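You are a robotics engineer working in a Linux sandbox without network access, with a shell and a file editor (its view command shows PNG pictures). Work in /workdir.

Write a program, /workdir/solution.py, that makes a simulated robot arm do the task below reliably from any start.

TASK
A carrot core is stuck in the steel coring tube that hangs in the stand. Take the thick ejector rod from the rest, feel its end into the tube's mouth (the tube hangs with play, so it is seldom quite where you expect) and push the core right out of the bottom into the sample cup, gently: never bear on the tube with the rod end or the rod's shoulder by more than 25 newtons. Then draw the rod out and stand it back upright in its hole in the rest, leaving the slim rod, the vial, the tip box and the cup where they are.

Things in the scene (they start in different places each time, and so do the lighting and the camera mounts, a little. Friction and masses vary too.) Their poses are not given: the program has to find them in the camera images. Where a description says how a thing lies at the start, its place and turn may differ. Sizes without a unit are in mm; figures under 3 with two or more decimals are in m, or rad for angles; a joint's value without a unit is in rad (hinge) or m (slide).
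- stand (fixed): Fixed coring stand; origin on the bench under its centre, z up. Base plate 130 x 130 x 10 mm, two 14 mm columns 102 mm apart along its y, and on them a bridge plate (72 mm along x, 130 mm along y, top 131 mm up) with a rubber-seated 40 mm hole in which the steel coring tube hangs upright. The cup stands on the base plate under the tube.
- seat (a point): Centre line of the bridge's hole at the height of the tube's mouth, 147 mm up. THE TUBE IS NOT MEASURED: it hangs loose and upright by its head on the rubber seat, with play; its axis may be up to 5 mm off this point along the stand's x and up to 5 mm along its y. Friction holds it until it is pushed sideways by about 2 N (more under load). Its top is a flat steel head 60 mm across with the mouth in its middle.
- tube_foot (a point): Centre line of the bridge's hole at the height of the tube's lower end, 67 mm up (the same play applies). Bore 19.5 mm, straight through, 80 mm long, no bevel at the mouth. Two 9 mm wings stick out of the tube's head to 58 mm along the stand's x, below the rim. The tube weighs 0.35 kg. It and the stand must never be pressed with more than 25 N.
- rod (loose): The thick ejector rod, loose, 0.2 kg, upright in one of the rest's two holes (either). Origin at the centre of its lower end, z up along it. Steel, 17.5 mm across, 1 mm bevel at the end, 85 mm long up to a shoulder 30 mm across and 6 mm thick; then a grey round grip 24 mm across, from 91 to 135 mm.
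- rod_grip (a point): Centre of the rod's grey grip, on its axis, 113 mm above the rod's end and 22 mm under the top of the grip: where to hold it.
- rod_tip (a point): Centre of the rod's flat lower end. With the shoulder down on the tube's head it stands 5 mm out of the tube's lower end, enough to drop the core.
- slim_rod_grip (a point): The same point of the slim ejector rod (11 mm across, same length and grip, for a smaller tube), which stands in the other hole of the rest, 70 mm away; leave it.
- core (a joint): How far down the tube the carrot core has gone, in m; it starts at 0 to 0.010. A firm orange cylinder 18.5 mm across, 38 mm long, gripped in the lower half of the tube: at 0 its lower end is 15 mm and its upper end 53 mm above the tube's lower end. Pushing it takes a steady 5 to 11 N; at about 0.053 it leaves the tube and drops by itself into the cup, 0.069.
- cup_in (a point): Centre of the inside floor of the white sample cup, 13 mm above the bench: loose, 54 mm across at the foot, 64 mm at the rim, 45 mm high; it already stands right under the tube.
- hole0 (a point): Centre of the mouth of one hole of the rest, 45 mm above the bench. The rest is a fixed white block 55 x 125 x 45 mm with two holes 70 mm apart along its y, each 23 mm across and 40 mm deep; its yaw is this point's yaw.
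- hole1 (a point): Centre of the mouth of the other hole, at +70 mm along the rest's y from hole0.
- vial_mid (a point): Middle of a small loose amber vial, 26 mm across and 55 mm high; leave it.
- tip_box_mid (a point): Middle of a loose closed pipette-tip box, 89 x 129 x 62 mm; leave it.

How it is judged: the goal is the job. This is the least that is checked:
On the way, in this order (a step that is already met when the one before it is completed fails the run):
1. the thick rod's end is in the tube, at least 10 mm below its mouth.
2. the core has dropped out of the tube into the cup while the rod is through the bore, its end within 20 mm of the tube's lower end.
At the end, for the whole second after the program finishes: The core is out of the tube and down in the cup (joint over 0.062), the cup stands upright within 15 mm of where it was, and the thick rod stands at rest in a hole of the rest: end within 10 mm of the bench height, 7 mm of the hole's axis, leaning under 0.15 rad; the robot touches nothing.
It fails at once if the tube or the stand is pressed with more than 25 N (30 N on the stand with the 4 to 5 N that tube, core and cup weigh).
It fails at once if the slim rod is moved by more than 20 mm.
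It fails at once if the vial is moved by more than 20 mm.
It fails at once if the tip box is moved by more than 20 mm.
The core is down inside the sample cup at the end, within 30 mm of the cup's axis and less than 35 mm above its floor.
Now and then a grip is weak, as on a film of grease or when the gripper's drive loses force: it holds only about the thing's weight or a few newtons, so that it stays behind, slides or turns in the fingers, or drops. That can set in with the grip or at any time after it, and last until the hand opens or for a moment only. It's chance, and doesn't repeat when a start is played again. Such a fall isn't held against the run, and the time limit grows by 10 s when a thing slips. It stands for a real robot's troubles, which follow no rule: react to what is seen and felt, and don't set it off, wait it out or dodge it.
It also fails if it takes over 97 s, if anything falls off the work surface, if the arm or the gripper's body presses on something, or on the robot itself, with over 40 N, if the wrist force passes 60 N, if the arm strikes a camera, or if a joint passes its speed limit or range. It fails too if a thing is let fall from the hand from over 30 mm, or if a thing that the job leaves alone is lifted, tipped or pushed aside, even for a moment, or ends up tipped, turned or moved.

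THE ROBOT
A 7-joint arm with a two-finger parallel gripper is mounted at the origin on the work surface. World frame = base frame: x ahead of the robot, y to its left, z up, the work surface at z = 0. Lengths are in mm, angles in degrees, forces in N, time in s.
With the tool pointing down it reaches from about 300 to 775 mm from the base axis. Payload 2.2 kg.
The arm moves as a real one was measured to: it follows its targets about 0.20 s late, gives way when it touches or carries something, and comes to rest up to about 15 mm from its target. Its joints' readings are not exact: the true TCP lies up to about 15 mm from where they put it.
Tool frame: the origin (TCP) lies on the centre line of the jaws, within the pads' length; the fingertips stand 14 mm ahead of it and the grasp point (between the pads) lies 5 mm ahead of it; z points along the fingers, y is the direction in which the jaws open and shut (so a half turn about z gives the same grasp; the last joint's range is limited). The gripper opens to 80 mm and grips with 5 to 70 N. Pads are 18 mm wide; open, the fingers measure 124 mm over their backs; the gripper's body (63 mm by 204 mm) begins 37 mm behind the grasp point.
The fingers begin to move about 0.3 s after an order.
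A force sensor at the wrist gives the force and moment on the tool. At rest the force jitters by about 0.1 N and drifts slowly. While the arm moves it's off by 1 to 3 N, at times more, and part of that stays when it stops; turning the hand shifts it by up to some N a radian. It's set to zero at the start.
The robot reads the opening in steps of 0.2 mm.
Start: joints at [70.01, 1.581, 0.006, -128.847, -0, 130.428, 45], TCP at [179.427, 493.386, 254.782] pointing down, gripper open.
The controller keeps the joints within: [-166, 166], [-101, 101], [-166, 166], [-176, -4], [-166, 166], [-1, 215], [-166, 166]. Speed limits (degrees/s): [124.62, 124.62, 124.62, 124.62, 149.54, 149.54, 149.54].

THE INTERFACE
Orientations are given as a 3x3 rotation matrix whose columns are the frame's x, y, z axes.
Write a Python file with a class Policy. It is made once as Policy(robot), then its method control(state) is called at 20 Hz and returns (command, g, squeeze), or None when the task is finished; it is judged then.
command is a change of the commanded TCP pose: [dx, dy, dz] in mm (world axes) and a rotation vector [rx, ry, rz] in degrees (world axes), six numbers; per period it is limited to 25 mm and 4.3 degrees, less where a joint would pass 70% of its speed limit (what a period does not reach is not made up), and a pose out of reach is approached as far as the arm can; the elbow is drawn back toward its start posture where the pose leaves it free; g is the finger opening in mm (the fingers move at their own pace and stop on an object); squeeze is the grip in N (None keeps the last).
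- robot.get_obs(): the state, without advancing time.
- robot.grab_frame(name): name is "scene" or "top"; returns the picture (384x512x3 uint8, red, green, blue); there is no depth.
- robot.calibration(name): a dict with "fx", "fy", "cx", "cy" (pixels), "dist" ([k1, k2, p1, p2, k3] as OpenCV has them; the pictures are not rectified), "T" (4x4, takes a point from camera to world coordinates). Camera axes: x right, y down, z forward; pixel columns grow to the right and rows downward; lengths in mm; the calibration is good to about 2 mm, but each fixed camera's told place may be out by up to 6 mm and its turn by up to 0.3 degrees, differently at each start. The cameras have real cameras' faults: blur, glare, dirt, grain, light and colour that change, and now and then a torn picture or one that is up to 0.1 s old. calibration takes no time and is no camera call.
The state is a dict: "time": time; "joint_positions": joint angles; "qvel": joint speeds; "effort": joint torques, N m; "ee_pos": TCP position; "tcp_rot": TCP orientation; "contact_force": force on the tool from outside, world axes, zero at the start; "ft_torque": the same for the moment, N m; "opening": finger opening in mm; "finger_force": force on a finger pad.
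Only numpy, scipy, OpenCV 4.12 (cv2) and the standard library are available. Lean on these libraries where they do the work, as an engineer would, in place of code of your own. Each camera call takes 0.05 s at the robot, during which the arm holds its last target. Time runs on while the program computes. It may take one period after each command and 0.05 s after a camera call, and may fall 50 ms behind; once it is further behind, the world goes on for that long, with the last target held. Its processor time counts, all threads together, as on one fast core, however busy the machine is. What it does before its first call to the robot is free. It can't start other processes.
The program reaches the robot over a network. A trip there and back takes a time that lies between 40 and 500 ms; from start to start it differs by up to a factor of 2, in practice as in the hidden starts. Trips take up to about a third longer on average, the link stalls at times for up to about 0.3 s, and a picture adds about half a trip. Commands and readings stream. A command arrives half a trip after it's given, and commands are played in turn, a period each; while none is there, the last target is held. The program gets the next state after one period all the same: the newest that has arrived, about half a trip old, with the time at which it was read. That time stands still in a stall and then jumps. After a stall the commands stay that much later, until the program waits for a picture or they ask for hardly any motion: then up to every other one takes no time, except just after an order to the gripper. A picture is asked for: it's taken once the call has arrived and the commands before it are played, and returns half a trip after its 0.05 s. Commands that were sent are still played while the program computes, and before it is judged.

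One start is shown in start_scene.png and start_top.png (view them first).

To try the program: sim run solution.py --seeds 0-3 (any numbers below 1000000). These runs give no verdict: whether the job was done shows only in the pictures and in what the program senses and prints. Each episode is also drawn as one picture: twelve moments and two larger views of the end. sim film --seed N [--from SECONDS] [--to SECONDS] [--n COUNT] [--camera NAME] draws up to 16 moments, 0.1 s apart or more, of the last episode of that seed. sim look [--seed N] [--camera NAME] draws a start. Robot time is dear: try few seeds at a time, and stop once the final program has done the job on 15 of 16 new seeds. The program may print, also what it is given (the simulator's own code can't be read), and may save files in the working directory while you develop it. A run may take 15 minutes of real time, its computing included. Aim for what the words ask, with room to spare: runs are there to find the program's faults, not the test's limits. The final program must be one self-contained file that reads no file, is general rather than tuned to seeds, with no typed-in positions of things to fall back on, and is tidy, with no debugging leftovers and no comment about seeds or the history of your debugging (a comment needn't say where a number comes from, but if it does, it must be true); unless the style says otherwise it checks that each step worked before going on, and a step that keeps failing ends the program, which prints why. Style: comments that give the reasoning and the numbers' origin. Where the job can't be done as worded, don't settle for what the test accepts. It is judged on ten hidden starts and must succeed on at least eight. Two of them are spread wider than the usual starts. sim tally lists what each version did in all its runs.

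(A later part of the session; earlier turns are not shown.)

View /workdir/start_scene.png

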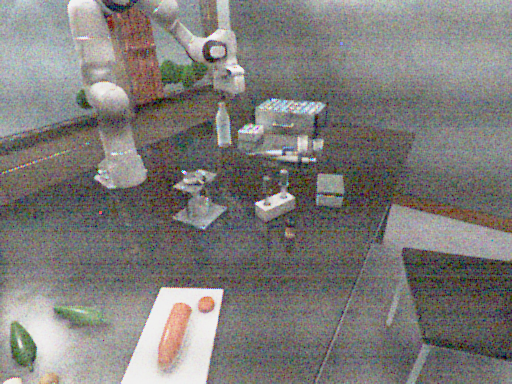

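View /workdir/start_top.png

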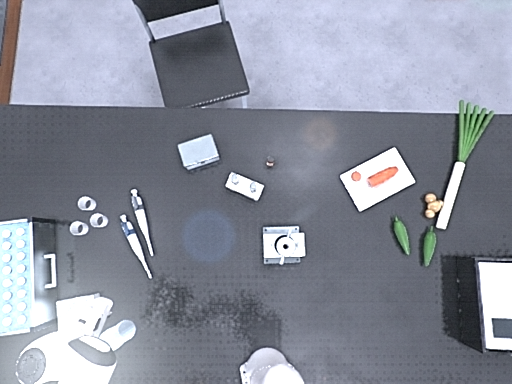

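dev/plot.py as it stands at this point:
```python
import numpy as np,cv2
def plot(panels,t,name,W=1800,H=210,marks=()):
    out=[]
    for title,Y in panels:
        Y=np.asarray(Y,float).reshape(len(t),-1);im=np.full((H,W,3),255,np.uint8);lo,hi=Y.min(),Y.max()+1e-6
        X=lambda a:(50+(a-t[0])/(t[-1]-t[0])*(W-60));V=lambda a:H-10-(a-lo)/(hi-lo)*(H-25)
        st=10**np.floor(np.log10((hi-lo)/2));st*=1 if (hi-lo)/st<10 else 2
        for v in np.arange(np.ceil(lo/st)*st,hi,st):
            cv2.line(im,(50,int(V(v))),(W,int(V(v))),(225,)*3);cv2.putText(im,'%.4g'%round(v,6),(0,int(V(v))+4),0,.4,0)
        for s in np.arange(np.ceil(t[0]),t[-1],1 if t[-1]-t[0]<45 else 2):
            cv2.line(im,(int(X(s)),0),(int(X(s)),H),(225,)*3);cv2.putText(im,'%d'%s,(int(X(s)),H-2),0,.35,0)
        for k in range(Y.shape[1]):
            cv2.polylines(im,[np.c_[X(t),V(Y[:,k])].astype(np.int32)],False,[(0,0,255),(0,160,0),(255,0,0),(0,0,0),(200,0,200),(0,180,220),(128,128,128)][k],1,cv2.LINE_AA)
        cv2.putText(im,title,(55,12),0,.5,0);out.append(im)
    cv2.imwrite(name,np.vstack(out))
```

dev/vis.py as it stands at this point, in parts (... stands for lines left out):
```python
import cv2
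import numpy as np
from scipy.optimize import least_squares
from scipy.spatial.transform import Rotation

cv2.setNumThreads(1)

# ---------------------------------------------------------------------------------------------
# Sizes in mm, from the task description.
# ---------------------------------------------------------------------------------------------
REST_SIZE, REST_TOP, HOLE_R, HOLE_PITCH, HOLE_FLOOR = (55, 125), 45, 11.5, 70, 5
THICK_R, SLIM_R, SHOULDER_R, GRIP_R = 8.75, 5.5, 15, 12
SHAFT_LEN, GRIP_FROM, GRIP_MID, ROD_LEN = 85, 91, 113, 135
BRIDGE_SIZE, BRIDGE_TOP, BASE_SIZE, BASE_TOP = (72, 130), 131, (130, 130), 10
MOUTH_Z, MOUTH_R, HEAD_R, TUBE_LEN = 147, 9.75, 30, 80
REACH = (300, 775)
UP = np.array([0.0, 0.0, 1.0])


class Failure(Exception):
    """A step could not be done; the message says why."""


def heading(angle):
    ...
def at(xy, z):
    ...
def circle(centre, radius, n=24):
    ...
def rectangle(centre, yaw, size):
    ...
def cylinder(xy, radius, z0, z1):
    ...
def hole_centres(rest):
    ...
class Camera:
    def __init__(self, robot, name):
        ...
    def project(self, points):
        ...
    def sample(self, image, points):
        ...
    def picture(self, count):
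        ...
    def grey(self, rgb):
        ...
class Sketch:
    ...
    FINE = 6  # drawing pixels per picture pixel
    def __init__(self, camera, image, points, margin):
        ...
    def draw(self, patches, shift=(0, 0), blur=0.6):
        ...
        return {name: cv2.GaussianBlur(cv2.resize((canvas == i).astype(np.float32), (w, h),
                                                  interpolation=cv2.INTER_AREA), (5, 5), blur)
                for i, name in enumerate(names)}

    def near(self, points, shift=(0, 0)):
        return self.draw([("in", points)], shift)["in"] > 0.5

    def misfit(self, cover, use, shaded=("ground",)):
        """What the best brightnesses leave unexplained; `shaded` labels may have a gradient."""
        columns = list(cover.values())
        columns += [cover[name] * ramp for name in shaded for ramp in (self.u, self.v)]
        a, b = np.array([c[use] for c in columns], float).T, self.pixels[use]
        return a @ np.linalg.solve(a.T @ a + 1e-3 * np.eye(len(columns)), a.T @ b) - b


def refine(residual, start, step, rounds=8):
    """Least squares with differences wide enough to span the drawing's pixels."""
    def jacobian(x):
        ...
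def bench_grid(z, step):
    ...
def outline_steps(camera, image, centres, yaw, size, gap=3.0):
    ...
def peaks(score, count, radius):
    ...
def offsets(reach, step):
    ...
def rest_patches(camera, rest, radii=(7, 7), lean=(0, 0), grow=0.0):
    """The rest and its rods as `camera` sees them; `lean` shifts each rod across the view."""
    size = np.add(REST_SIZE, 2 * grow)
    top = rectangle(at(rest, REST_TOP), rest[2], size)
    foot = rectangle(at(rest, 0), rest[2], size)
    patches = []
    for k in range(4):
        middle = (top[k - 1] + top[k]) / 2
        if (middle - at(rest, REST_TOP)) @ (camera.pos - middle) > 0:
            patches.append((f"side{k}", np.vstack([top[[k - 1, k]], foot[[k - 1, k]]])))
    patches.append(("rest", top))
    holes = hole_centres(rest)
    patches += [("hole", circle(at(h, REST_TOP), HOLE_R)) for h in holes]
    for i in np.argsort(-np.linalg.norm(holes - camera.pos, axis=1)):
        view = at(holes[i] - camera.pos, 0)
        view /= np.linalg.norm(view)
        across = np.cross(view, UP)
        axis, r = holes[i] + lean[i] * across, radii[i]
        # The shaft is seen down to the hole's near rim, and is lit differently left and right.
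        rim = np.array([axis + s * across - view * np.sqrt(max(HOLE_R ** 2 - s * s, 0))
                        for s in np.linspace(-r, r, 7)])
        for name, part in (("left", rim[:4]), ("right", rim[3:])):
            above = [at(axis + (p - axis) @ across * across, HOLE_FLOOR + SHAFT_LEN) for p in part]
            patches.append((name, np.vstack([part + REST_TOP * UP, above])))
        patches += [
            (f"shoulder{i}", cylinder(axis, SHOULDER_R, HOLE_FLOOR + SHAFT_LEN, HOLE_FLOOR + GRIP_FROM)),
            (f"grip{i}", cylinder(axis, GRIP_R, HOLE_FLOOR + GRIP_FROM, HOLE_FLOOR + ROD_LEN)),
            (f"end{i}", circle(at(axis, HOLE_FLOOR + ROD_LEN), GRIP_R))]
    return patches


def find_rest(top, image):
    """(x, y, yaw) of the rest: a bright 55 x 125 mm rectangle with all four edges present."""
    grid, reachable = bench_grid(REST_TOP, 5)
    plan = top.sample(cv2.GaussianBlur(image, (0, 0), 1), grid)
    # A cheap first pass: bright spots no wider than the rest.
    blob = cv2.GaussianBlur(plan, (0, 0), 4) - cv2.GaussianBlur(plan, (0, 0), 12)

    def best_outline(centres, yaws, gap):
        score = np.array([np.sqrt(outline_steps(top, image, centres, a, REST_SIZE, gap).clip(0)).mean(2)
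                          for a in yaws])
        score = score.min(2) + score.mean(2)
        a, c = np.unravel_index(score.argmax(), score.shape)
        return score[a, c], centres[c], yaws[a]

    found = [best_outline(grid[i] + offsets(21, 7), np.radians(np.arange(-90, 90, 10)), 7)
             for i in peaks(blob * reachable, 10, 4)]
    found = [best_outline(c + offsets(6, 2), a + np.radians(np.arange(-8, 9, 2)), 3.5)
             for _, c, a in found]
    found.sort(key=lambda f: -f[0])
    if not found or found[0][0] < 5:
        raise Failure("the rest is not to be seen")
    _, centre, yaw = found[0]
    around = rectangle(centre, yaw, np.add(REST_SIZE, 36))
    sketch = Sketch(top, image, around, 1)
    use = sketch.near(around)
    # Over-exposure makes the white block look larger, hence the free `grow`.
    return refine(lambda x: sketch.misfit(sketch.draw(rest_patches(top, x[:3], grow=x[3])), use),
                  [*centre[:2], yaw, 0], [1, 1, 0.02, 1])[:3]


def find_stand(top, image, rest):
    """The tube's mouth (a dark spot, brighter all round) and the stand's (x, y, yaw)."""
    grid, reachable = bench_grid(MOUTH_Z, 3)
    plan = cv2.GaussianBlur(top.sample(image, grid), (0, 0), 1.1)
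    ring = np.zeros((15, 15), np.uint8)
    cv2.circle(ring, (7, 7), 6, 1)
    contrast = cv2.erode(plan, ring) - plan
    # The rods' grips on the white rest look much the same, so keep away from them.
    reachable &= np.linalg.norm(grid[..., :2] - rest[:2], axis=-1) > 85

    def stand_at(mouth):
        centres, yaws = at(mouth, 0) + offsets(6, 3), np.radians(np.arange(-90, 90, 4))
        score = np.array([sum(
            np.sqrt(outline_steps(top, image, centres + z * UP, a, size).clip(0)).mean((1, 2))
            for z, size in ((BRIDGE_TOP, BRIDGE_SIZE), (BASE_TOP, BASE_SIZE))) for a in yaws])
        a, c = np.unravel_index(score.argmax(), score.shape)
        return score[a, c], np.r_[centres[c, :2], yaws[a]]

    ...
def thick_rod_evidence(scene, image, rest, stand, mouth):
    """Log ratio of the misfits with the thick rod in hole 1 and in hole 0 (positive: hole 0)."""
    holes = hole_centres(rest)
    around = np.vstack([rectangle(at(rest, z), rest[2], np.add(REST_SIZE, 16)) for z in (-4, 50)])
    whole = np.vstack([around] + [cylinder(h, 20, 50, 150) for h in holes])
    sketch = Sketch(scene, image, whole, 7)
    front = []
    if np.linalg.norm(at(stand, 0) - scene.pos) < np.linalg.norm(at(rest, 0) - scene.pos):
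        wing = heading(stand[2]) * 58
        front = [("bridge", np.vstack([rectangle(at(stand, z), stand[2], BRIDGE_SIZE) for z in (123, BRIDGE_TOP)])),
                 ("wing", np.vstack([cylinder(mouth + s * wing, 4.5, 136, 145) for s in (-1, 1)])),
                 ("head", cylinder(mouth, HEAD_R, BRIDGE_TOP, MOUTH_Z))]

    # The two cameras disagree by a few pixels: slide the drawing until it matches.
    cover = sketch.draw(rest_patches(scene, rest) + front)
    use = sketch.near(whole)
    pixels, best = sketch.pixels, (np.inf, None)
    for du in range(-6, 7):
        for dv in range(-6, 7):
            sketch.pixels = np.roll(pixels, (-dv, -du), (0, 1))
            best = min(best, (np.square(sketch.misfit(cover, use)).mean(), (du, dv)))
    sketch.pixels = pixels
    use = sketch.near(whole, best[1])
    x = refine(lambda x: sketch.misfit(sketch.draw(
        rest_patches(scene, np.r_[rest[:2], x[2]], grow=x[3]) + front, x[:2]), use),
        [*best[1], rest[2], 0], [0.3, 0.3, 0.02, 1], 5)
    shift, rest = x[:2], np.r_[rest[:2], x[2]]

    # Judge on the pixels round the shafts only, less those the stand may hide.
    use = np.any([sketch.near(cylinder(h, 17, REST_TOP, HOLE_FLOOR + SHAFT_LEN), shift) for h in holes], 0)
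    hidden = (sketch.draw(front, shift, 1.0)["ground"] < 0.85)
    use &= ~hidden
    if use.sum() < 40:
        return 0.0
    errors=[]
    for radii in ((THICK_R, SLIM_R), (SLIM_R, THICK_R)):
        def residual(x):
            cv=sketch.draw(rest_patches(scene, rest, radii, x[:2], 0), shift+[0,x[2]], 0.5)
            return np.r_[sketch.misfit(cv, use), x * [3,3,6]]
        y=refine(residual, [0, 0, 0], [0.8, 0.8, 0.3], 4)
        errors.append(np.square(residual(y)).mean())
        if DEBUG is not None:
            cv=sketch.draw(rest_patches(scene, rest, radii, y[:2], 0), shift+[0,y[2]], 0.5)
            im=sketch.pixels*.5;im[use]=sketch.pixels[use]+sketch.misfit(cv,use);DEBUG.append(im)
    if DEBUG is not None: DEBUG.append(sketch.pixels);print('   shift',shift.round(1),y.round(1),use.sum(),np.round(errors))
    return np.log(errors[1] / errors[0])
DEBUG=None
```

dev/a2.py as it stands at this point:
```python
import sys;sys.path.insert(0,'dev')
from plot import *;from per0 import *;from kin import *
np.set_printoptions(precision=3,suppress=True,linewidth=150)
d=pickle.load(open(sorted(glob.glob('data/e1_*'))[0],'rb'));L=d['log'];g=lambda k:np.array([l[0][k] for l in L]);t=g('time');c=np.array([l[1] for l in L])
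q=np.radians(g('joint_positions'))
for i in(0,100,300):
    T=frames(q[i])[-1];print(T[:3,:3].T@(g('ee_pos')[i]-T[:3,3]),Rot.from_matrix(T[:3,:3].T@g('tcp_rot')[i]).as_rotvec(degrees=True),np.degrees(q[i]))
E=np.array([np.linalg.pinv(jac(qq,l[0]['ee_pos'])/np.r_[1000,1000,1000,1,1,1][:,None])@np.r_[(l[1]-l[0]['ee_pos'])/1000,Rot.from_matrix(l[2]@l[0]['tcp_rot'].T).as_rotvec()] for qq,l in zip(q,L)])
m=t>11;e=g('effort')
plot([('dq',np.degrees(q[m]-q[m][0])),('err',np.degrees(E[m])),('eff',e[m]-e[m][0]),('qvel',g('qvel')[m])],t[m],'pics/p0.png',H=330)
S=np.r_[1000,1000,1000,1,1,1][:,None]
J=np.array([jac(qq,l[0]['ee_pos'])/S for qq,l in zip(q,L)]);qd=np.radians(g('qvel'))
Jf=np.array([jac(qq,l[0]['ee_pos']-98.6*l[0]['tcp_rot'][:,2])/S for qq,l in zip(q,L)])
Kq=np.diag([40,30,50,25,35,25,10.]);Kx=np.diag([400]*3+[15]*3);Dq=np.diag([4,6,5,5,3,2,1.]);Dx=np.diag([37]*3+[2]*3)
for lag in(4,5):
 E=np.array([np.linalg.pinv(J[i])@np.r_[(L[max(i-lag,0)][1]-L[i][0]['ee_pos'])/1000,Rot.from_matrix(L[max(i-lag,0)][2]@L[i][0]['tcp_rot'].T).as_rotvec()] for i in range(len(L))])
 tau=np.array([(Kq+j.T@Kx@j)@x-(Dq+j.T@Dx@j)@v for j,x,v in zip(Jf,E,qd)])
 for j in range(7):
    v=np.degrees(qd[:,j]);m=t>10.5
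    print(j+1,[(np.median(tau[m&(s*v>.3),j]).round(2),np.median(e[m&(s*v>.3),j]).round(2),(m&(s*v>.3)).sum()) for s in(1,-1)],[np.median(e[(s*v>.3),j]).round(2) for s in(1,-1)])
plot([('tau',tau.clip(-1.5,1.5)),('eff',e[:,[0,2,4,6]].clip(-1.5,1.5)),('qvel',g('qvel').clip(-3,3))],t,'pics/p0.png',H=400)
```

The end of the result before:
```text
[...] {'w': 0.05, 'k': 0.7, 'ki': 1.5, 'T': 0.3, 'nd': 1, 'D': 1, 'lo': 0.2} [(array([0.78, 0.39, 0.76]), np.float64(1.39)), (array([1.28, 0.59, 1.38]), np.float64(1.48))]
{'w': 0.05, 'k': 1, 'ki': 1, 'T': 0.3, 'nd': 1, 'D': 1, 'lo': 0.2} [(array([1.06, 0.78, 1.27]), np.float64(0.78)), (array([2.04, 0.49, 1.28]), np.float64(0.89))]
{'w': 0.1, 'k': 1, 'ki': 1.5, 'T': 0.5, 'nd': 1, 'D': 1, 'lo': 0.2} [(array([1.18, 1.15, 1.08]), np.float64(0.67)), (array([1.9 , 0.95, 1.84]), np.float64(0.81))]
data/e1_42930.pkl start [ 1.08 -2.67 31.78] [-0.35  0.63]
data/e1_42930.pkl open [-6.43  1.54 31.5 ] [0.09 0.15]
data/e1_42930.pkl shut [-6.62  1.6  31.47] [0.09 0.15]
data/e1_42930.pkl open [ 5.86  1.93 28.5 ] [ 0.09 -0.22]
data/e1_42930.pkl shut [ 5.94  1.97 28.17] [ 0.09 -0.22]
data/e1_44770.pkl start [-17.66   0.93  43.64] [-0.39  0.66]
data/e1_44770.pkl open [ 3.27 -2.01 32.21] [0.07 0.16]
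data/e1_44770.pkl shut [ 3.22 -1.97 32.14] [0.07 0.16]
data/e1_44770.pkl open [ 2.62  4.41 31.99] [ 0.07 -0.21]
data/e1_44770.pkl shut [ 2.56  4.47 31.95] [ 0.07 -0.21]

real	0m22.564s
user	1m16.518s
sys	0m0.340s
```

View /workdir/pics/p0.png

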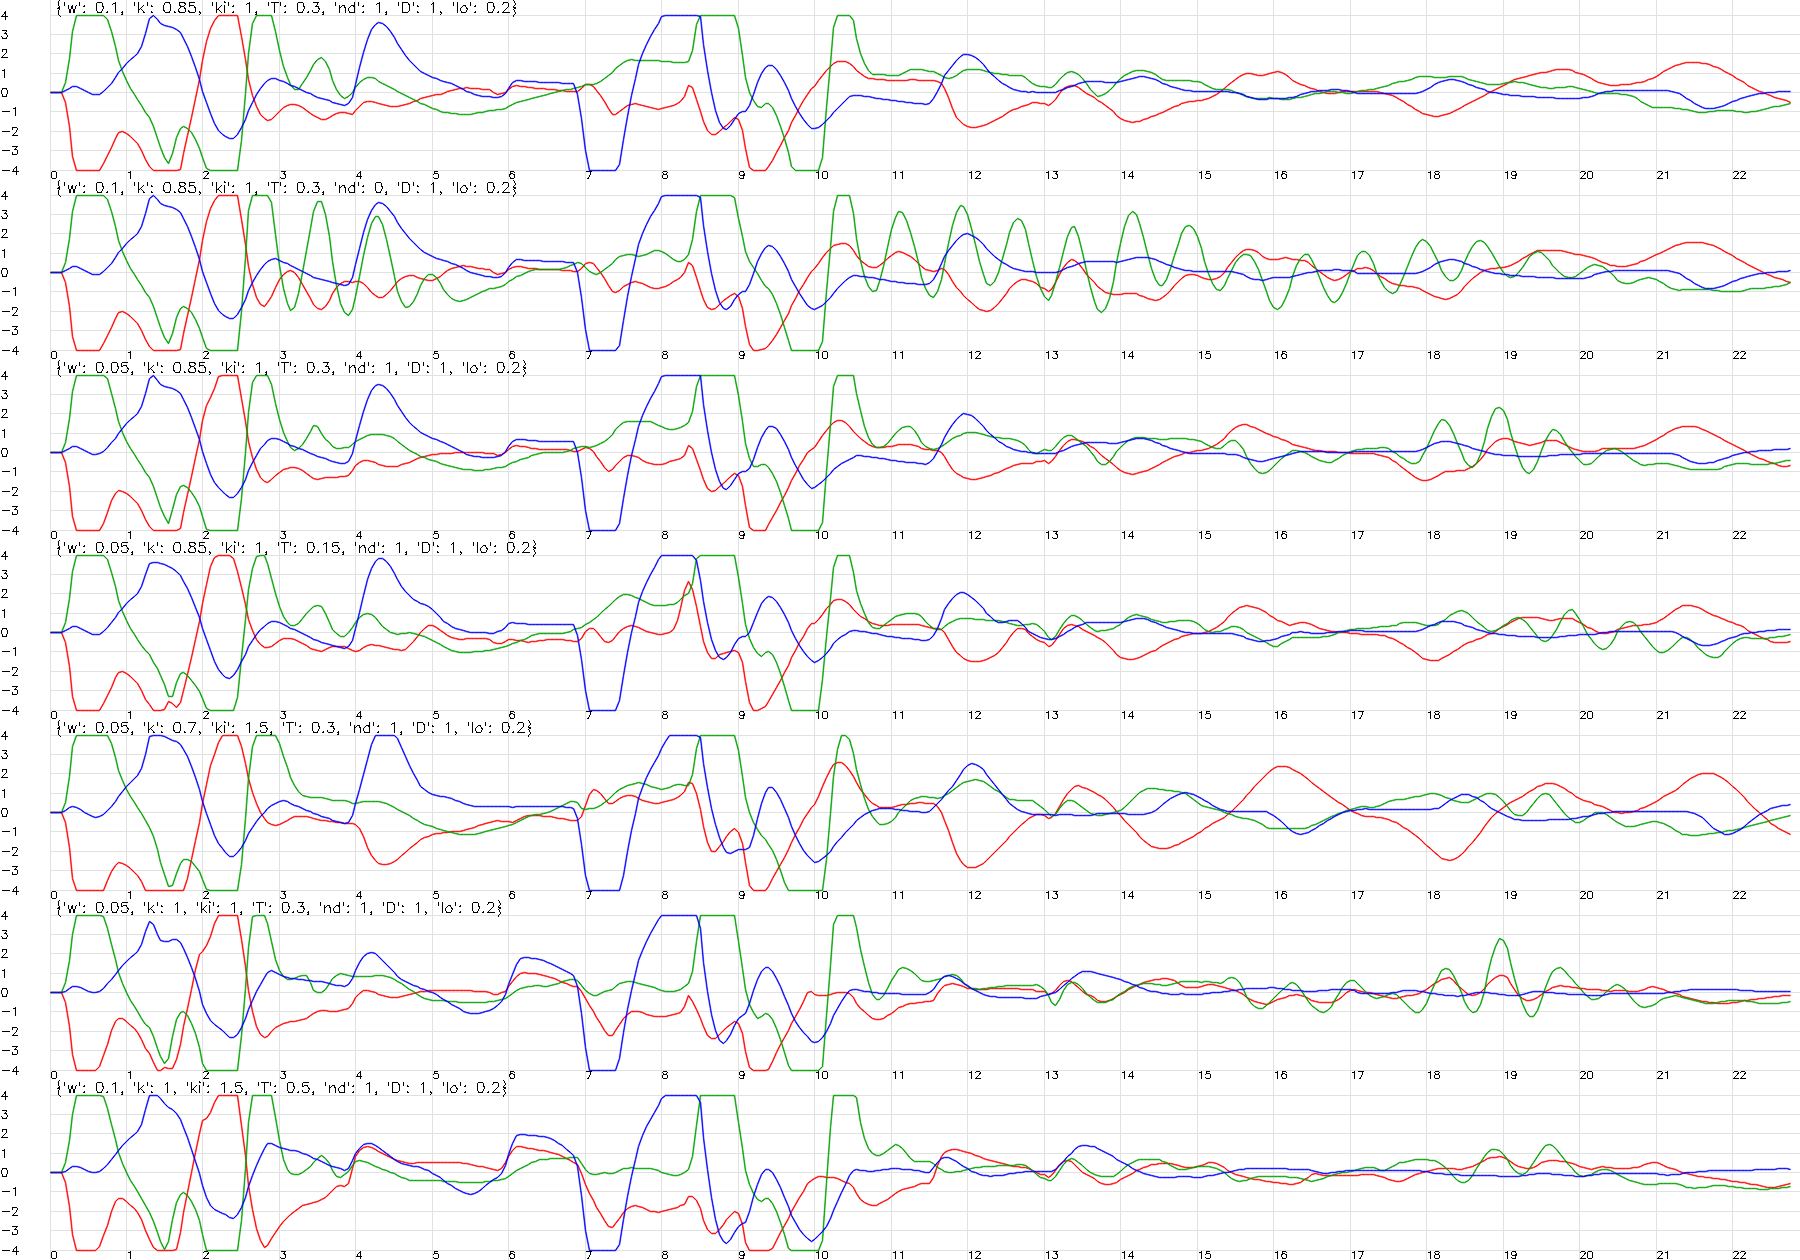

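```bash
cd /workdir; python3 - <<'E'
s=open('dev/vis.py').read()
s=s[:s.index("    # Judge on the pixels round")]
s=s.replace('''        rim = np.array([axis + s * across - view * np.sqrt(max(HOLE_R ** 2 - s * s, 0))
                        for s in np.linspace(-r, r, 7)])
        for name, part in (("left", rim[:4]), ("right", rim[3:])):
            above = [at(axis + (p - axis) @ across * across, HOLE_FLOOR + SHAFT_LEN) for p in part]
            patches.append((name, np.vstack([part + REST_TOP * UP, above])))
        patches += [
''','''        rim = [at(axis + s * across - view * np.sqrt(HOLE_R ** 2 - s * s), REST_TOP)
               for s in np.linspace(-r, r, 7)]
        neck = [at(axis + s * across, HOLE_FLOOR + SHAFT_LEN) for s in (-r, r)]
        patches += [
            (f"shaft{i}", np.array(rim + neck)),
''').replace("near rim, and is lit differently left and right.","near rim.")
s=s.replace('''    def misfit(self, cover, use, shaded=("ground",)):
        """What the best brightnesses leave unexplained; `shaded` labels may have a gradient."""
        columns = list(cover.values())
        columns += [cover[name] * ramp for name in shaded for ramp in (self.u, self.v)]
''','''    def misfit(self, cover, use):
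        """What the best brightnesses leave unexplained; the ground may have a gradient."""
        columns = [*cover.values(), cover["ground"] * self.u, cover["ground"] * self.v]
''')
s=s.replace('''        score = np.array([sum(
            np.sqrt(outline_steps(top, image, centres + z * UP, a, size).clip(0)).mean((1, 2))
            for z, size in ((BRIDGE_TOP, BRIDGE_SIZE), (BASE_TOP, BASE_SIZE))) for a in yaws])
''','''        steps = np.array([[outline_steps(top, image, centres + z * UP, a, size)
                           for z, size in ((BRIDGE_TOP, BRIDGE_SIZE), (BASE_TOP, BASE_SIZE))]
                          for a in yaws])
        score = np.sqrt(steps.clip(0)).mean((1, 3, 4))
''')
a=s.index("    front = []\n");b=s.index("    # The two cameras disagree")
s=s[:a]+'''    front = []
    if np.linalg.norm(at(stand, 0) - scene.pos) < np.linalg.norm(at(rest, 0) - scene.pos):
        front = [("bridge", np.vstack([rectangle(at(stand, z), stand[2], BRIDGE_SIZE)
                                       for z in (BRIDGE_TOP - 8, BRIDGE_TOP)])),
                 ("head", cylinder(mouth, HEAD_R, BRIDGE_TOP, MOUTH_Z))]

'''+s[b:]
s=s.replace('''    """Log ratio of the misfits with the thick rod in hole 1 and in hole 0 (positive: hole 0)."""''','''    """Positive if the thick rod is in hole 0, negative if in hole 1. Only the shafts differ,
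    by about 2 pixels in the scene camera, so two independent measures are added up."""''')
s+='''    holes = hole_centres(rest)

    # Judge on the pixels round the shafts, less those behind the stand or a glinting shoulder.
    tops = [("top", cylinder(h, SHOULDER_R + 1, SHAFT_LEN + 3, 140)) for h in holes]
    clear = sketch.draw(front + tops, shift)["ground"]
    shafts = [cylinder(h, 14, REST_TOP, HOLE_FLOOR + SHAFT_LEN) for h in holes]
    use = (clear > 0.85) & np.any([sketch.near(s, shift) for s in shafts], 0)
    if use.sum() < 25:
        return 0.0

    # First measure: which of the two drawings fits better. A shadow often starts at a shaft,
    # so what lies behind may differ left and right of each.
    rows, columns = np.indices(pixels.shape)
    halves, taken = [], np.zeros_like(use)
    for h in sorted(holes, key=lambda h: np.linalg.norm(h - scene.pos)):
        (u0, v0), (u1, v1) = scene.project([at(h, 45), at(h, 90)]) + shift - sketch.low
        right = columns > u0 + (rows - v0) * (u1 - u0) / (v1 - v0)
        own = sketch.near(cylinder(h, 17, 45, 90), shift) & ~taken
        halves += [own & right, own & ~right]
        taken |= own

    def squared_misfit(radii):
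        def residual(x):
            cover = sketch.draw(rest_patches(scene, rest, radii, x[:2]), shift + x[2:], 0.35)
            cover = {k: c for k, c in cover.items() if not k.startswith(("shoulder", "grip", "end"))}
            cover.update({(k, i): cover[k] * half for k in ("ground", "rest")
                          for i, half in enumerate(halves)})
            cover.update({(k, "ramp"): cover[k] * sketch.v for k in ("shaft0", "shaft1")})
            return np.r_[sketch.misfit(cover, use), x * [6, 6, 15, 15]]  # keeps the shifts small
        return np.square(residual(refine(residual, np.zeros(4), [0.8, 0.8, 0.3, 0.3], 5))).sum()

    # Second measure: are a shaft's upright edges stronger at the thick or the slim radius?
    def thickness(hole):
        across = np.cross(hole - scene.pos, UP)
        s = np.arange(-14, 14.1, 0.25)
        points = (hole + np.arange(50, 86, 1.5)[:, None, None] * UP
                  + s[:, None] * across / np.linalg.norm(across))
        uv = (scene.project(points) + shift - sketch.low).astype(np.float32)
        seen = (cv2.remap(clear, uv, None, cv2.INTER_LINEAR)[:, 12:-12] > 0.85).all(1)
        strip = cv2.remap(pixels / pixels.max(), uv, None, cv2.INTER_CUBIC)[seen]
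        edge = np.sqrt(np.abs(strip[:, 8:] - strip[:, :-8]).sum(0))
        thick, slim = (max(np.interp([c - r, c + r], s[4:-4], edge).mean()
                           for c in np.arange(-1.5, 1.6, 0.5)) ** 2 for r in (THICK_R, SLIM_R))
        return (thick - slim) / (thick + slim + 0.3)

    return (np.log(squared_misfit((SLIM_R, THICK_R)) / squared_misfit((THICK_R, SLIM_R)))
            + thickness(holes[0]) - thickness(holes[1]))


def find_cap(top, image, expected):
    """Where the dark cap on top of the wrist is seen, at the expected height; None if unsure."""
    spokes = circle(np.zeros(3), 1, 48)
    centres = expected + offsets(24, 2)
    step = (top.sample(image, centres[:, None] + spokes * (CAP_R + 2))
            - top.sample(image, centres[:, None] + spokes * (CAP_R - 2)))
    centre = centres[np.sqrt(step.clip(0)).mean(1).argmax()]
    radii = np.arange(CAP_R - 6, CAP_R + 6, 0.25)
    profile = top.sample(image, centre + spokes[:, None] * radii[:, None])
    rise = gaussian_filter1d(profile, 4, axis=1, order=1, mode="nearest")
    rim = (spokes * radii[rise.argmax(1), None])[:, :2]
    fit = least_squares(lambda x: np.linalg.norm(rim - x[:2], axis=1) - x[2], [0, 0, CAP_R],
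                        loss="cauchy", f_scale=0.5)
    if abs(fit.x[2] - CAP_R) > 2 or np.mean(np.abs(fit.fun) < 1) < 0.6:
        return None
    return centre + at(fit.x, 0)

'''
s=s.replace("from scipy.optimize","from scipy.ndimage import gaussian_filter1d\nfrom scipy.optimize")
s=s.replace('''UP = np.array([0.0, 0.0, 1.0])
''','''FINGERTIP, GRASP_POINT = 14, 5  # ahead of the TCP
UP = np.array([0.0, 0.0, 1.0])

# The dark round cap on top of the wrist, on the tool's axis; measured in the top camera.
CAP_R, CAP_BEHIND_TCP = 32, 282
''')
head='''"""Ejects a carrot core from its tube with the thick rod, then puts the rod back.

The top camera gives the rest and the tube's mouth, the scene camera tells the thick rod from the
slim one. Neither the cameras nor the joint readings are good to the rod's 1 mm of clearance, so
the arm is calibrated as it works: from the cap on its wrist, seen from above, and from touching
the rod's top and the walls of its hole. What error remains is felt out on the tube's head.
"""
from collections import deque

'''
open('dev/part1.py','w').write(head+s)
E
cat > dev/part2.py <<'E'

# ---------------------------------------------------------------------------------------------
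# The arm
# ---------------------------------------------------------------------------------------------
DT = 0.05
# Franka's published link table (a, d, twist); with the TCP 205.6 mm along the last axis it
# reproduces the reported pose.
LINKS = [(0, 333, 0), (0, 0, -90), (0, 316, 90), (82.5, 0, 90), (-82.5, 384, -90), (0, 0, 90),
         (88, 0, 90)]
FLANGE_BEHIND_TCP = 98.6
# The arm acts as joint springs plus a Cartesian spring at the flange (SI units), about 0.6 N/mm
# at the tool. Stiffness and friction are fitted to its reported torques in free moves, the
# damping only roughly. Left alone, the friction stops the tool some 4 mm short of its target.
JOINT_K, FLANGE_K = np.diag([40, 30, 50, 25, 35, 25, 10]), np.diag([400] * 3 + [15] * 3)
JOINT_D, FLANGE_D = np.diag([4, 6, 5, 5, 3, 2, 1]), np.diag([37] * 3 + [2] * 3)
FRICTION = np.array([0.6, 0.92, 0.55, 0.8, 0.82, 0.56, 0.38])
SAG = 1.4  # N; the same fit shows a weight at the hand that the controller does not carry
# Joint error (degrees) at which friction is fully compensated: about 0.4 mm at the tool.
FRICTION_WIDTH = 0.05 * np.array([1, 1, 1, 1.3, 3, 3, 5])
LAG = 5  # periods from a command to the reading that shows it


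def jacobian(q, point):
    """Motion of a point on the hand (m, rad) per joint angle (rad)."""
    pose, axes, origins = np.eye(4), [], []
    for (a, d, twist), angle in zip(LINKS, q):
        ct, st = np.cos(np.radians(twist)), np.sin(np.radians(twist))
        c, s = np.cos(angle), np.sin(angle)
        pose = pose @ np.array([[c, -s, 0, a], [s * ct, c * ct, -st, -d * st],
                                [s * st, c * st, ct, d * ct], [0, 0, 0, 1]])
        axes.append(pose[:3, 2])
        origins.append(pose[:3, 3])
    return np.hstack([np.cross(axes, point - np.array(origins)) / 1000, axes]).T


def pointing_down(yaw):
    return Rotation.from_matrix(np.array([heading(yaw), heading(yaw - np.pi / 2), -UP]).T)


def shortened(vector, limit):
    return vector * min(1.0, limit / max(np.linalg.norm(vector), 1e-9))


class Arm:
    """Makes the soft, sticky arm follow a goal pose. Methods that take time are generators,
    yielding one command per period."""

    def __init__(self, state):
        self.forces, self.heights = deque(maxlen=8), deque(maxlen=12)
        self.read(state)
        self.goal, self.goal_rot = self.pos.copy(), self.rot
        self.target, self.target_rot = self.pos.copy(), self.rot
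        self.past = deque([(self.pos.copy(), self.rot)] * (LAG + 1), maxlen=LAG + 1)
        self.trim = np.zeros(7)  # integral part of the joint torques
        self.elbow_drift = 0.0
        self.zero = np.zeros(3)
        self.opening, self.squeeze = 80.0, 20.0
        self.tool = np.array([0.0, 0.0, FINGERTIP])  # the working end, in the tool frame
        self.load = 0.0  # N carried
        self.holding = False

    def read(self, state):
        self.fresh = not self.forces or state["time"] > self.state["time"]
        self.state = state
        self.q = np.radians(state["joint_positions"])
        self.pos = np.array(state["ee_pos"], float)
        self.rot = Rotation.from_matrix(state["tcp_rot"])
        if self.fresh:
            self.forces.append(np.array(state["contact_force"], float))
            self.heights.append(self.pos[2])

    @property
    def tip(self):
        return self.pos + self.rot.apply(self.tool)

    @property
    def goal_tip(self):
        return self.goal + self.goal_rot.apply(self.tool)

    def force(self, samples=2):
        return np.mean(list(self.forces)[-samples:], 0) - self.zero

    def tare(self):
        self.zero = np.mean(list(self.forces)[-6:], 0)

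    def stalled(self):
        return np.ptp(self.heights) < 0.4

    def step(self, pressing=False):
        """One period. The wanted joint torques are turned into an offset of the target. When
        `pressing`, the goal's depth below the tool becomes a purely vertical force at its tip,
        which the bare springs would turn into a sideways slide and a tilt."""
        if self.holding and self.state["opening"] < 2 * GRIP_R - 5:
            self.holding = False
            raise Slip
        jac = jacobian(self.q, self.pos)
        flange = jacobian(self.q, self.pos - self.rot.apply([0, 0, FLANGE_BEHIND_TCP]))
        lift = jacobian(self.q, self.tip)[2]
        stiffness = JOINT_K + flange.T @ FLANGE_K @ flange
        inverse = np.linalg.pinv(jac)

        def joint_change(shift, turn):
            return inverse @ np.r_[shift / 1000, turn.as_rotvec()]

        last, last_rot = self.past[-1]
        self.past.append((self.goal.copy(), self.goal_rot))
        due, due_rot = self.past[0]
        velocity, miss, anchor = (self.goal - last) / DT, due - self.pos, self.goal.copy()
        torque = lift * (SAG + self.load)
        if pressing:
            spring = 1 / (1000 * lift @ np.linalg.solve(stiffness, lift))  # N/mm
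            # However late or wrong the force readings, the spring is never wound up further.
            self.goal[2] = max(self.goal[2], self.pos[2] - MAX_PUSH / spring)
            torque += lift * spring * (self.goal[2] - self.pos[2])
            anchor[2], miss[2] = self.pos[2], 0
        speed = joint_change(velocity, self.goal_rot * last_rot.inv()) * [1, 1, 1, 1, 1, 1, 1]
        speed = inverse @ np.r_[velocity / 1000, (self.goal_rot * last_rot.inv()).as_rotvec() / DT]
        error = joint_change(miss, due_rot * self.rot.inv())

        # While the controller draws the elbow back, joints 1 and 3 slide against each other and
        # their friction cancels; compensating it then would set the arm swinging.
        v1, v3 = self.state["qvel"][0], self.state["qvel"][2]
        self.elbow_drift += 0.3 * (min(abs(v1), abs(v3)) * (v1 * v3 < 0) - self.elbow_drift)
        friction = FRICTION.copy()
        friction[[0, 2]] *= np.interp(self.elbow_drift, [0.1, 0.26], [1, 0.2])
        torque += friction * np.clip(np.degrees(error + 0.2 * speed) / FRICTION_WIDTH, -1, 1)
        # In fast moves the error is mostly uncertain lag, which must not be integrated.
        if self.fresh and np.linalg.norm(self.goal - due) < 6 and np.abs(speed).max() < 0.15:
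            self.trim = np.clip(self.trim + DT * stiffness @ error, -1.2, 1.2)
        torque += self.trim + (JOINT_D + flange.T @ FLANGE_D @ flange) @ speed

        offset = jac @ np.linalg.solve(stiffness, torque)
        # Stay inside the limits per period, or the target kept here would not be the robot's.
        shift = shortened(anchor + 1000 * offset[:3] - self.target, 22)
        turn = Rotation.from_rotvec(offset[3:]) * self.goal_rot * self.target_rot.inv()
        turn = shortened(turn.as_rotvec(), np.radians(4))
        share = min(1.0, np.radians(4) / max(np.abs(inverse @ np.r_[shift / 1000, turn]).max(), 1e-9))
        self.target = self.target + share * shift
        self.target_rot = Rotation.from_rotvec(share * turn) * self.target_rot
        yield np.r_[share * shift, np.degrees(share * turn)], self.opening, self.squeeze

    def wait(self, seconds):
        for _ in range(round(seconds / DT)):
            yield from self.step()

    def move(self, tip, speed, rot=None, arch=0.0):
        """A smooth straight move of the tool's tip at a mean speed in mm/s, arched if asked."""
        rot = self.goal_rot if rot is None else rot
        start, start_rot = self.goal.copy(), self.goal_rot
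        way, turn = tip - rot.apply(self.tool) - start, (rot * start_rot.inv()).as_rotvec()
        seconds = max(np.linalg.norm(way) / speed, np.degrees(np.linalg.norm(turn)) / 35, 0.3)
        for t in np.linspace(0, 1, int(seconds / DT) + 1)[1:]:
            s = t * t * (3 - 2 * t)
            self.goal = start + s * way + arch * np.sin(np.pi * s) * UP
            self.goal_rot = Rotation.from_rotvec(s * turn) * start_rot
            yield from self.step()

    def settle(self, tolerance, timeout=2.0):
        """Waits until the tip has stayed near its goal for 0.2 s."""
        good = 0
        for _ in range(round(timeout / DT)):
            yield from self.step()
            good = good + 1 if np.linalg.norm(self.tip - self.goal_tip) < tolerance else 0
            if good >= 4:
                return
        if np.linalg.norm(self.tip - self.goal_tip) > 10:
            raise Failure("the arm does not get to its goal")

    def ease_off(self):
        """Ends pressing by bringing the goal back to the tool's height."""
        for z in np.linspace(self.goal[2], self.pos[2], 7)[1:]:
            self.goal[2] = z
            yield from self.step(pressing=True)
        self.past.extend([(self.goal.copy(), self.goal_rot)] * LAG)

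    def press(self, force, speed):
        """One period of going down at up to `speed` while the resistance is under `force`."""
        if self.fresh:
            self.goal[2] -= DT * np.clip(3 * (force - self.force()[2]), -15, speed)
        yield from self.step(pressing=True)

    def give_way(self):
        """Lets the goal follow a sideways force, beyond the 1 N the sensor may be off by."""
        side = self.force()[:2]
        self.goal[:2] += DT * shortened(2 * (side - shortened(side, 1.0)), 6)

    def touch_down(self, lowest, speed, force=2.0):
        """Descends until something resists (True) or the tip is down at `lowest` (False)."""
        while self.tip[2] > lowest:
            if self.force()[2] > force:
                return True
            if self.goal[2] < self.pos[2] - 25:
                raise Failure("the arm is held up by something it cannot feel")
            self.goal[2] -= DT * speed * self.fresh
            yield from self.step(pressing=True)
        return False


class Calibration:
    """Kalman estimate of what separates a place as the top camera reports it from the same
    place as the joints report it: 7 joint offsets, the camera's shift and turn, and the rod's
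    offset across the hand. The priors are about half the task's stated bounds."""
    ROD = slice(13, 15)

    def __init__(self, arm, camera):
        self.arm, self.camera = arm, camera
        self.x = np.zeros(15)
        self.cov = np.diag(np.square([np.radians(0.3)] * 7 + [3.5] * 3 + [np.radians(0.17)] * 3 + [0, 0]))

    def new_grip(self):
        """The jaws centre the rod along tool y, but leave it anywhere across the pads."""
        self.x[self.ROD] = self.cov[self.ROD] = self.cov[:, self.ROD] = 0
        self.cov[self.ROD, self.ROD] = np.diag([5.0, 1.0]) ** 2

    def model(self, seen, on_rod):
        """(a, h) with a @ (seen - read) = h @ x. Rows: x and y across the line of sight, z."""
        ray = seen - self.camera.pos
        a = np.eye(3)
        a[:2, 2] = -ray[:2] / ray[2]
        hand = np.hstack([1000 * jacobian(self.arm.q, seen)[:3], np.zeros((3, 6)),
                          self.arm.rot.as_matrix()[:, :2] * on_rod])
        camera = np.zeros((3, 15))
        camera[:2, 7:13] = (a @ np.hstack([np.eye(3), np.cross(np.eye(3), ray).T]))[:2]
        return a, a @ hand - camera

    def observe(self, seen, read, directions, sigma, on_rod=False):
        """Takes in that `seen` and `read` are one place, along the given directions."""
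        a, h = self.model(seen, on_rod)
        directions = np.atleast_2d(directions)
        h, y = directions @ h, directions @ a @ (seen - read)
        gain = self.cov @ h.T @ np.linalg.inv(h @ self.cov @ h.T + sigma ** 2 * np.eye(len(h)))
        self.x = self.x + gain @ (y - h @ self.x)
        self.cov = self.cov - gain @ h @ self.cov

    def to_arm(self, seen, on_rod=False):
        """Joint-reading coordinates of a seen place; the hand must be near it."""
        a, h = self.model(seen, on_rod)
        return seen - np.linalg.solve(a, h @ self.x)


# ---------------------------------------------------------------------------------------------
# The job
# ---------------------------------------------------------------------------------------------
JAWS_OPEN = 56  # 16 mm clear of the grip on each side
SQUEEZE = 70  # the most there is: only pad friction keeps the rod from turning
MAX_PUSH = 17  # N: the core's 11 and some friction, well under the 25 allowed
SEARCH_FORCE = 3.5  # N; so light that the rod's friction does not drag the tube (2 N) along
CARRY_Z = MOUTH_Z + 35  # clears head and slim rod even if the rod has slid to the pads' edge


class Slip(Exception):
    """The rod has left the fingers or has moved in them."""


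class Policy:
    def __init__(self, robot):
        self.robot = robot
        self.top, self.scene = Camera(robot, "top"), Camera(robot, "scene")
        self.arm = self.steps = None

    def control(self, state):
        if self.arm is None:
            self.arm = Arm(state)
            self.calibration = Calibration(self.arm, self.top)
            self.steps = self.job()
        self.arm.read(state)
        try:
            return next(self.steps, None)
        except Failure as failure:
            self.say(f"giving up: {failure}")
            return None

    def say(self, text):
        print(f"{self.arm.state['time']:5.1f} s  {text}")

    def job(self):
        arm = self.arm
        self.survey()
        arm.opening = 0
        yield from arm.move(at(self.hole, HOLE_FLOOR + ROD_LEN + 35), 190, self.hand_rot, arch=50)
        yield from self.grasp(self.hole, HOLE_FLOOR + ROD_LEN)
        yield from self.centre_in_hole()
        yield from self.draw_out()
        yield from self.enter_tube()
        yield from self.push_core()
        yield from self.draw_out()
        yield from self.stand_in_rest()
        self.say("done")

    def survey(self):
        image = self.top.picture(4)
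        rest = find_rest(self.top, image)
        self.mouth, stand = find_stand(self.top, image, rest)
        evidence = thick_rod_evidence(self.scene, self.scene.picture(5), rest, stand, self.mouth)
        self.hole = hole_centres(rest)[int(evidence < 0)]
        # The jaws close across the row of rods, which keeps the hand clear of the slim one. Of
        # the two such yaws, take the one nearer the middle of the last joint's range.
        middle = np.arctan2(self.hole[1], self.hole[0]) + np.pi / 4
        self.hand_rot = pointing_down(middle + (rest[2] - middle) % np.pi - np.pi / 2)
        self.say(f"thick rod at {self.hole[:2].round()} (evidence {abs(evidence):.2f}), "
                 f"mouth at {self.mouth[:2].round()}")

    def sight_wrist(self):
        """Compares the wrist's cap in the top camera with where the joints put it."""
        yield from self.arm.settle(2.5, 1.0)
        for _ in range(2):
            image = self.top.picture(2)
            self.arm.read(self.robot.get_obs())
            read = self.arm.pos - self.arm.rot.apply([0, 0, CAP_BEHIND_TCP])
            seen = find_cap(self.top, image, read)
            if seen is not None:
                self.calibration.observe(seen, read, np.eye(3)[:2], 0.6)
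                self.say(f"wrist seen {(seen - read)[:2].round(1)} mm from its reading")
                return
        self.say("wrist not seen; going by touch alone")

    def grasp(self, place, top_z):
        arm, cal = self.arm, self.calibration
        yield from self.sight_wrist()
        top = at(place, top_z)
        yield from arm.move(cal.to_arm(top) + 18 * UP, 40)
        yield from arm.settle(1.5, 1.0)
        arm.tare()
        if not (yield from arm.touch_down(arm.tip[2] - 36, 14, 1.5)):
            raise Failure("there is no rod under the fingertips")
        touched = arm.tip[2]
        cal.observe(top, arm.tip, UP, 0.5)
        self.say(f"rod's top felt {touched - top_z:+.1f} mm from its reading")
        yield from arm.ease_off()
        yield from arm.move(arm.goal_tip + 5 * UP, 20)
        arm.opening = JAWS_OPEN
        while arm.state["opening"] < JAWS_OPEN - 12:
            yield from arm.step()
        depth = ROD_LEN - GRIP_MID + FINGERTIP - GRASP_POINT
        yield from arm.move(at(cal.to_arm(at(place, top_z - depth)), touched - depth), 35)
        yield from arm.settle(0.8, 1.5)
        arm.tare()
        arm.opening, arm.squeeze = 0, SQUEEZE
        for _ in range(round(1.1 / DT)):
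            arm.give_way()
            yield from arm.step()
        if abs(arm.state["opening"] - 2 * GRIP_R) > 2:
            raise Failure("missed the grip")
        arm.tool = np.array([0, 0, arm.pos[2] - (touched - ROD_LEN)])
        arm.holding, arm.load = True, 2.0
        cal.new_grip()
        across = arm.rot.as_matrix()[:, 0] * [1, 1, 0]
        cal.observe(at(place, top_z - ROD_LEN), arm.tip, across, 0.8, on_rod=True)
        self.say(f"gripped: opening {arm.state['opening']:.1f}, force {arm.force().round(1)}")

    def centre_in_hole(self):
        """Closing the jaws has moved the rod somewhere within its 2.75 mm of play. Feeling both
        walls along the jaws' direction finds the middle again."""
        arm = self.arm
        yield from arm.move(arm.goal_tip + 20 * UP, 30)
        yield from arm.wait(0.4)
        jaws = arm.goal_rot.as_matrix()[:, 1]
        self.say(f"lifted: {arm.force(5).round(2)}")
        walls = []
        first = -np.sign(arm.force(4) @ jaws) or 1
        for side in (first, -first):
            for _ in range(round(3 / DT)):
                if arm.force() @ jaws * side < -1.8:
                    break
                arm.goal += side * jaws * 6 * DT
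                yield from arm.step()
            else:
                raise Failure("the hole's wall is not to be felt")
            walls.append(arm.tip)
            arm.goal += jaws * (jaws @ (arm.tip - arm.goal_tip))
        play = abs((walls[0] - walls[1]) @ jaws)
        middle = arm.goal_tip + jaws * (jaws @ (np.mean(walls, 0) - arm.goal_tip))
        before = self.calibration.to_arm(at(self.hole, middle[2]), True)
        self.calibration.observe(at(self.hole, middle[2]), middle, jaws, 0.5, on_rod=True)
        self.say(f"play {play:.1f} mm, middle {(middle - before) @ jaws:+.1f} mm from expected")
        self.hole_read = middle
        yield from arm.move(middle, 10)

    def draw_out(self):
        arm = self.arm
        clear = self.calibration.to_arm(at(arm.tip, CARRY_Z))[2]
        speed = 0.0
        while arm.goal_tip[2] < clear:
            speed = min(speed + 10, 90, 8 + 4 * (clear - arm.goal_tip[2]))
            arm.goal[2] += speed * DT
            yield from arm.step()

    def find_opening(self, surface, radius):
        """Lowers the rod's end at an opening; if it lands on the rim, slides it in a spiral."""
        arm = self.arm
        yield from arm.move(at(arm.goal_tip, surface + 22), 40)
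        yield from arm.settle(1.0, 1.0)
        arm.tare()
        if not (yield from arm.touch_down(surface - 6, 15)):
            self.say("went straight in")
            return
        rim, centre, angle = arm.tip[2], arm.goal[:2].copy(), 0.0
        self.say(f"landed {rim - surface:+.1f} mm from the expected height; searching")
        pitch = 2.5
        while arm.tip[2] > rim - 2.5:
            r = pitch * angle / (2 * np.pi)
            if r > radius:
                raise Failure("no opening found")
            angle += 5 * DT * arm.fresh / np.hypot(r, 1.0)
            arm.goal[:2] = centre + r * heading(angle)[:2]
            yield from arm.press(SEARCH_FORCE, 12)
        arm.goal[:2] += (arm.tip - arm.goal_tip)[:2]
        self.say(f"found it {(arm.goal[:2] - centre).round(1)} mm from the aim")

    def enter_tube(self):
        arm, cal = self.arm, self.calibration
        yield from arm.move(at(cal.to_arm(self.mouth, True), arm.goal_tip[2]), 170)
        yield from self.sight_wrist()
        aim = cal.to_arm(self.mouth, True)
        self.mouth_z = aim[2]
        yield from arm.move(at(aim, arm.goal_tip[2]), 20)
        yield from self.find_opening(aim[2], 12)

    def push_core(self):
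        arm = self.arm
        resistance = []
        for _ in range(round(16 / DT)):
            depth, force = self.mouth_z - arm.tip[2], arm.force()[2]
            if 45 < depth < 72:
                resistance.append(force)
            if depth > TUBE_LEN + 2 and arm.stalled() and force > np.median(resistance) + 2:
                break
            arm.give_way()
            yield from arm.press(MAX_PUSH - 1, 18 if depth < 68 else 6)
        else:
            raise Failure("the core does not come out")
        self.say(f"core pushed with {np.median(resistance):.1f} N; shoulder down at {depth:.1f} mm")
        yield from arm.ease_off()

    def stand_in_rest(self):
        arm = self.arm
        yield from arm.move(at(self.hole_read, arm.goal_tip[2]), 170)
        rim = self.calibration.to_arm(at(self.hole, REST_TOP))[2]
        yield from arm.move(at(self.hole_read, rim + 35), 90)
        yield from self.find_opening(rim, 10)
        yield from arm.touch_down(rim - 60, 18, 2.5)
        self.say(f"floor felt {rim - arm.tip[2]:.1f} mm down")
        yield from arm.ease_off()
        arm.holding, arm.opening, arm.load = False, JAWS_OPEN, 0
        while arm.state["opening"] < JAWS_OPEN - 8:
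            yield from arm.step()
        yield from arm.move(arm.goal_tip + 70 * UP, 70)
        yield from arm.wait(0.4)
E
sed -i '/speed = joint_change(velocity/d' dev/part2.py
cat > dev/logger.py <<'E'

import pickle as _pk
_Base=Policy;_fc=find_cap;_CAPS=[]
def find_cap(top,image,e):
    r=_fc(top,image,e);_CAPS.append((image.astype(np.uint8),e,r));return r
class Policy(_Base):
    def __init__(s,r):
        super().__init__(r);s.L=[];s.fr={'top':[],'scene':[]};g=r.grab_frame
        class W:
            def grab_frame(_,n):
                f=g(n);s.fr[n].append(f);return f
        s.top.robot=s.scene.robot=W();s.notes=[]
    def say(s,t): s.notes.append((s.arm.state['time'],t));super().say(t)
    def control(s,st):
        try: c=super().control(st)
        except Exception:
            import traceback;print(traceback.format_exc());c=None
        a=s.arm;s.L.append(dict(st,goal=a.goal.copy(),tip=a.tip,gtip=a.goal_tip,zero=a.zero.copy(),trim=a.trim.copy(),target=a.target.copy(),rerr=(a.rot*a.goal_rot.inv()).as_rotvec(degrees=True)))
        if c is None or len(s.L)%200==0:
            cal={n:s.robot.calibration(n) for n in('top','scene')};n='%d'%(cal['top']['T'][0][3]*100)
            if c is None: print('log',n)
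            if c is None or not hasattr(s,'sv'):
                s.sv=1;_pk.dump(dict(cal=cal,top=s.fr['top'][:4],scene=s.fr['scene'][:5],later=s.fr,caps=_CAPS),open('/workdir/data/img_%s.pkl'%n,'wb'))
            _pk.dump(dict(L=s.L,notes=s.notes),open('/workdir/data/run_%s.pkl'%n,'wb'))
        return c
E
cat > dev/show.py <<'E'
import sys,pickle;sys.path.insert(0,'dev')
from plot import *
d=pickle.load(open(f'data/run_{sys.argv[1]}.pkl','rb'));L=d['L']
if len(sys.argv)>2:L=[l for l in L if float(sys.argv[2])<=l['time']<=float(sys.argv[3])]
g=lambda k:np.array([l[k] for l in L]);t=g('time')
plot([('tip z',np.c_[g('tip')[:,2],g('gtip')[:,2]]),('err',(g('tip')-g('gtip')).clip(-5,5)),('xy',(np.c_[g('tip')[:,:2],g('gtip')[:,:2]]-np.tile(np.median(g('tip')[:,:2],0),2)).clip(-12,12)),('F',g('contact_force')-g('zero')),('M',g('ft_torque')),('rerr',g('rerr').clip(-1.5,1.5)),('open/ff',np.c_[g('opening'),g('finger_force')])],t,'pics/p0.png',H=200)
E
cat > dev/go.sh <<'E'
cd /workdir; cat dev/part1.py dev/part2.py > solution.py; cat solution.py dev/logger.py > dev/run.py; sim run dev/run.py --seeds $1 | grep -v drawn
E
bash dev/go.sh 0-1
```

```text
seed 0: ran (48.06 s, 0.38 s of it while the program computed)
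  peaks (forces smoothed over 0.04 s; joint_speed as a share of its limit): {'wrist_N': 3.44, 'joint_speed': 0.22}
  printed:
      0.0 s  thick rod at [635. 172.] (evidence 1.60), mouth at [565. -70.]
      5.7 s  wrist seen [ 2.1 -2.4] mm from its reading
      8.1 s  rod's top felt +8.6 mm from its reading
     12.2 s  gripped: opening 23.0, force [ 0.2 -0.2  1.3]
     13.2 s  lifted: [ 0.27  0.03 -1.79]
     15.9 s  play 7.1 mm, middle +1.0 mm from expected
     20.9 s  wrist seen [3.5 4.4] mm from its reading
     24.4 s  landed -0.3 mm from the expected height; searching
     26.0 s  found it [-0.8 -2.1] mm from the aim
     33.6 s  core pushed with 2.5 N; shoulder down at 85.3 mm
     41.9 s  went straight in
     44.1 s  floor felt 40.3 mm down
     46.6 s  done
    log 44770
seed 1: ran (49.42 s, 0.58 s of it while the program computed)
  peaks (forces smoothed over 0.04 s; joint_speed as a share of its limit): {'wrist_N': 3.83, 'joint_speed': 0.39}
  printed:
      0.0 s  thick rod at [555. 267.] (evidence 2.13), mouth at [429. -73.]
      5.5 s  wrist seen [-7.1  1.9] mm from its reading
      7.8 s  rod's top felt +8.2 mm from its reading
     11.8 s  gripped: opening 22.8, force [-0.8 -0.2  0.8]
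     12.9 s  lifted: [-0.38  0.02 -1.65]
     16.4 s  play 7.1 mm, middle -0.1 mm from expected
     22.5 s  wrist seen [-3.8  6.8] mm from its reading
     25.8 s  landed +0.1 mm from the expected height; searching
     27.8 s  found it [-1.1 -1.8] mm from the aim
     34.3 s  core pushed with 2.3 N; shoulder down at 85.1 mm
     43.3 s  went straight in
     45.4 s  floor felt 40.1 mm down
     47.9 s  done
    log 42930
2 run
```

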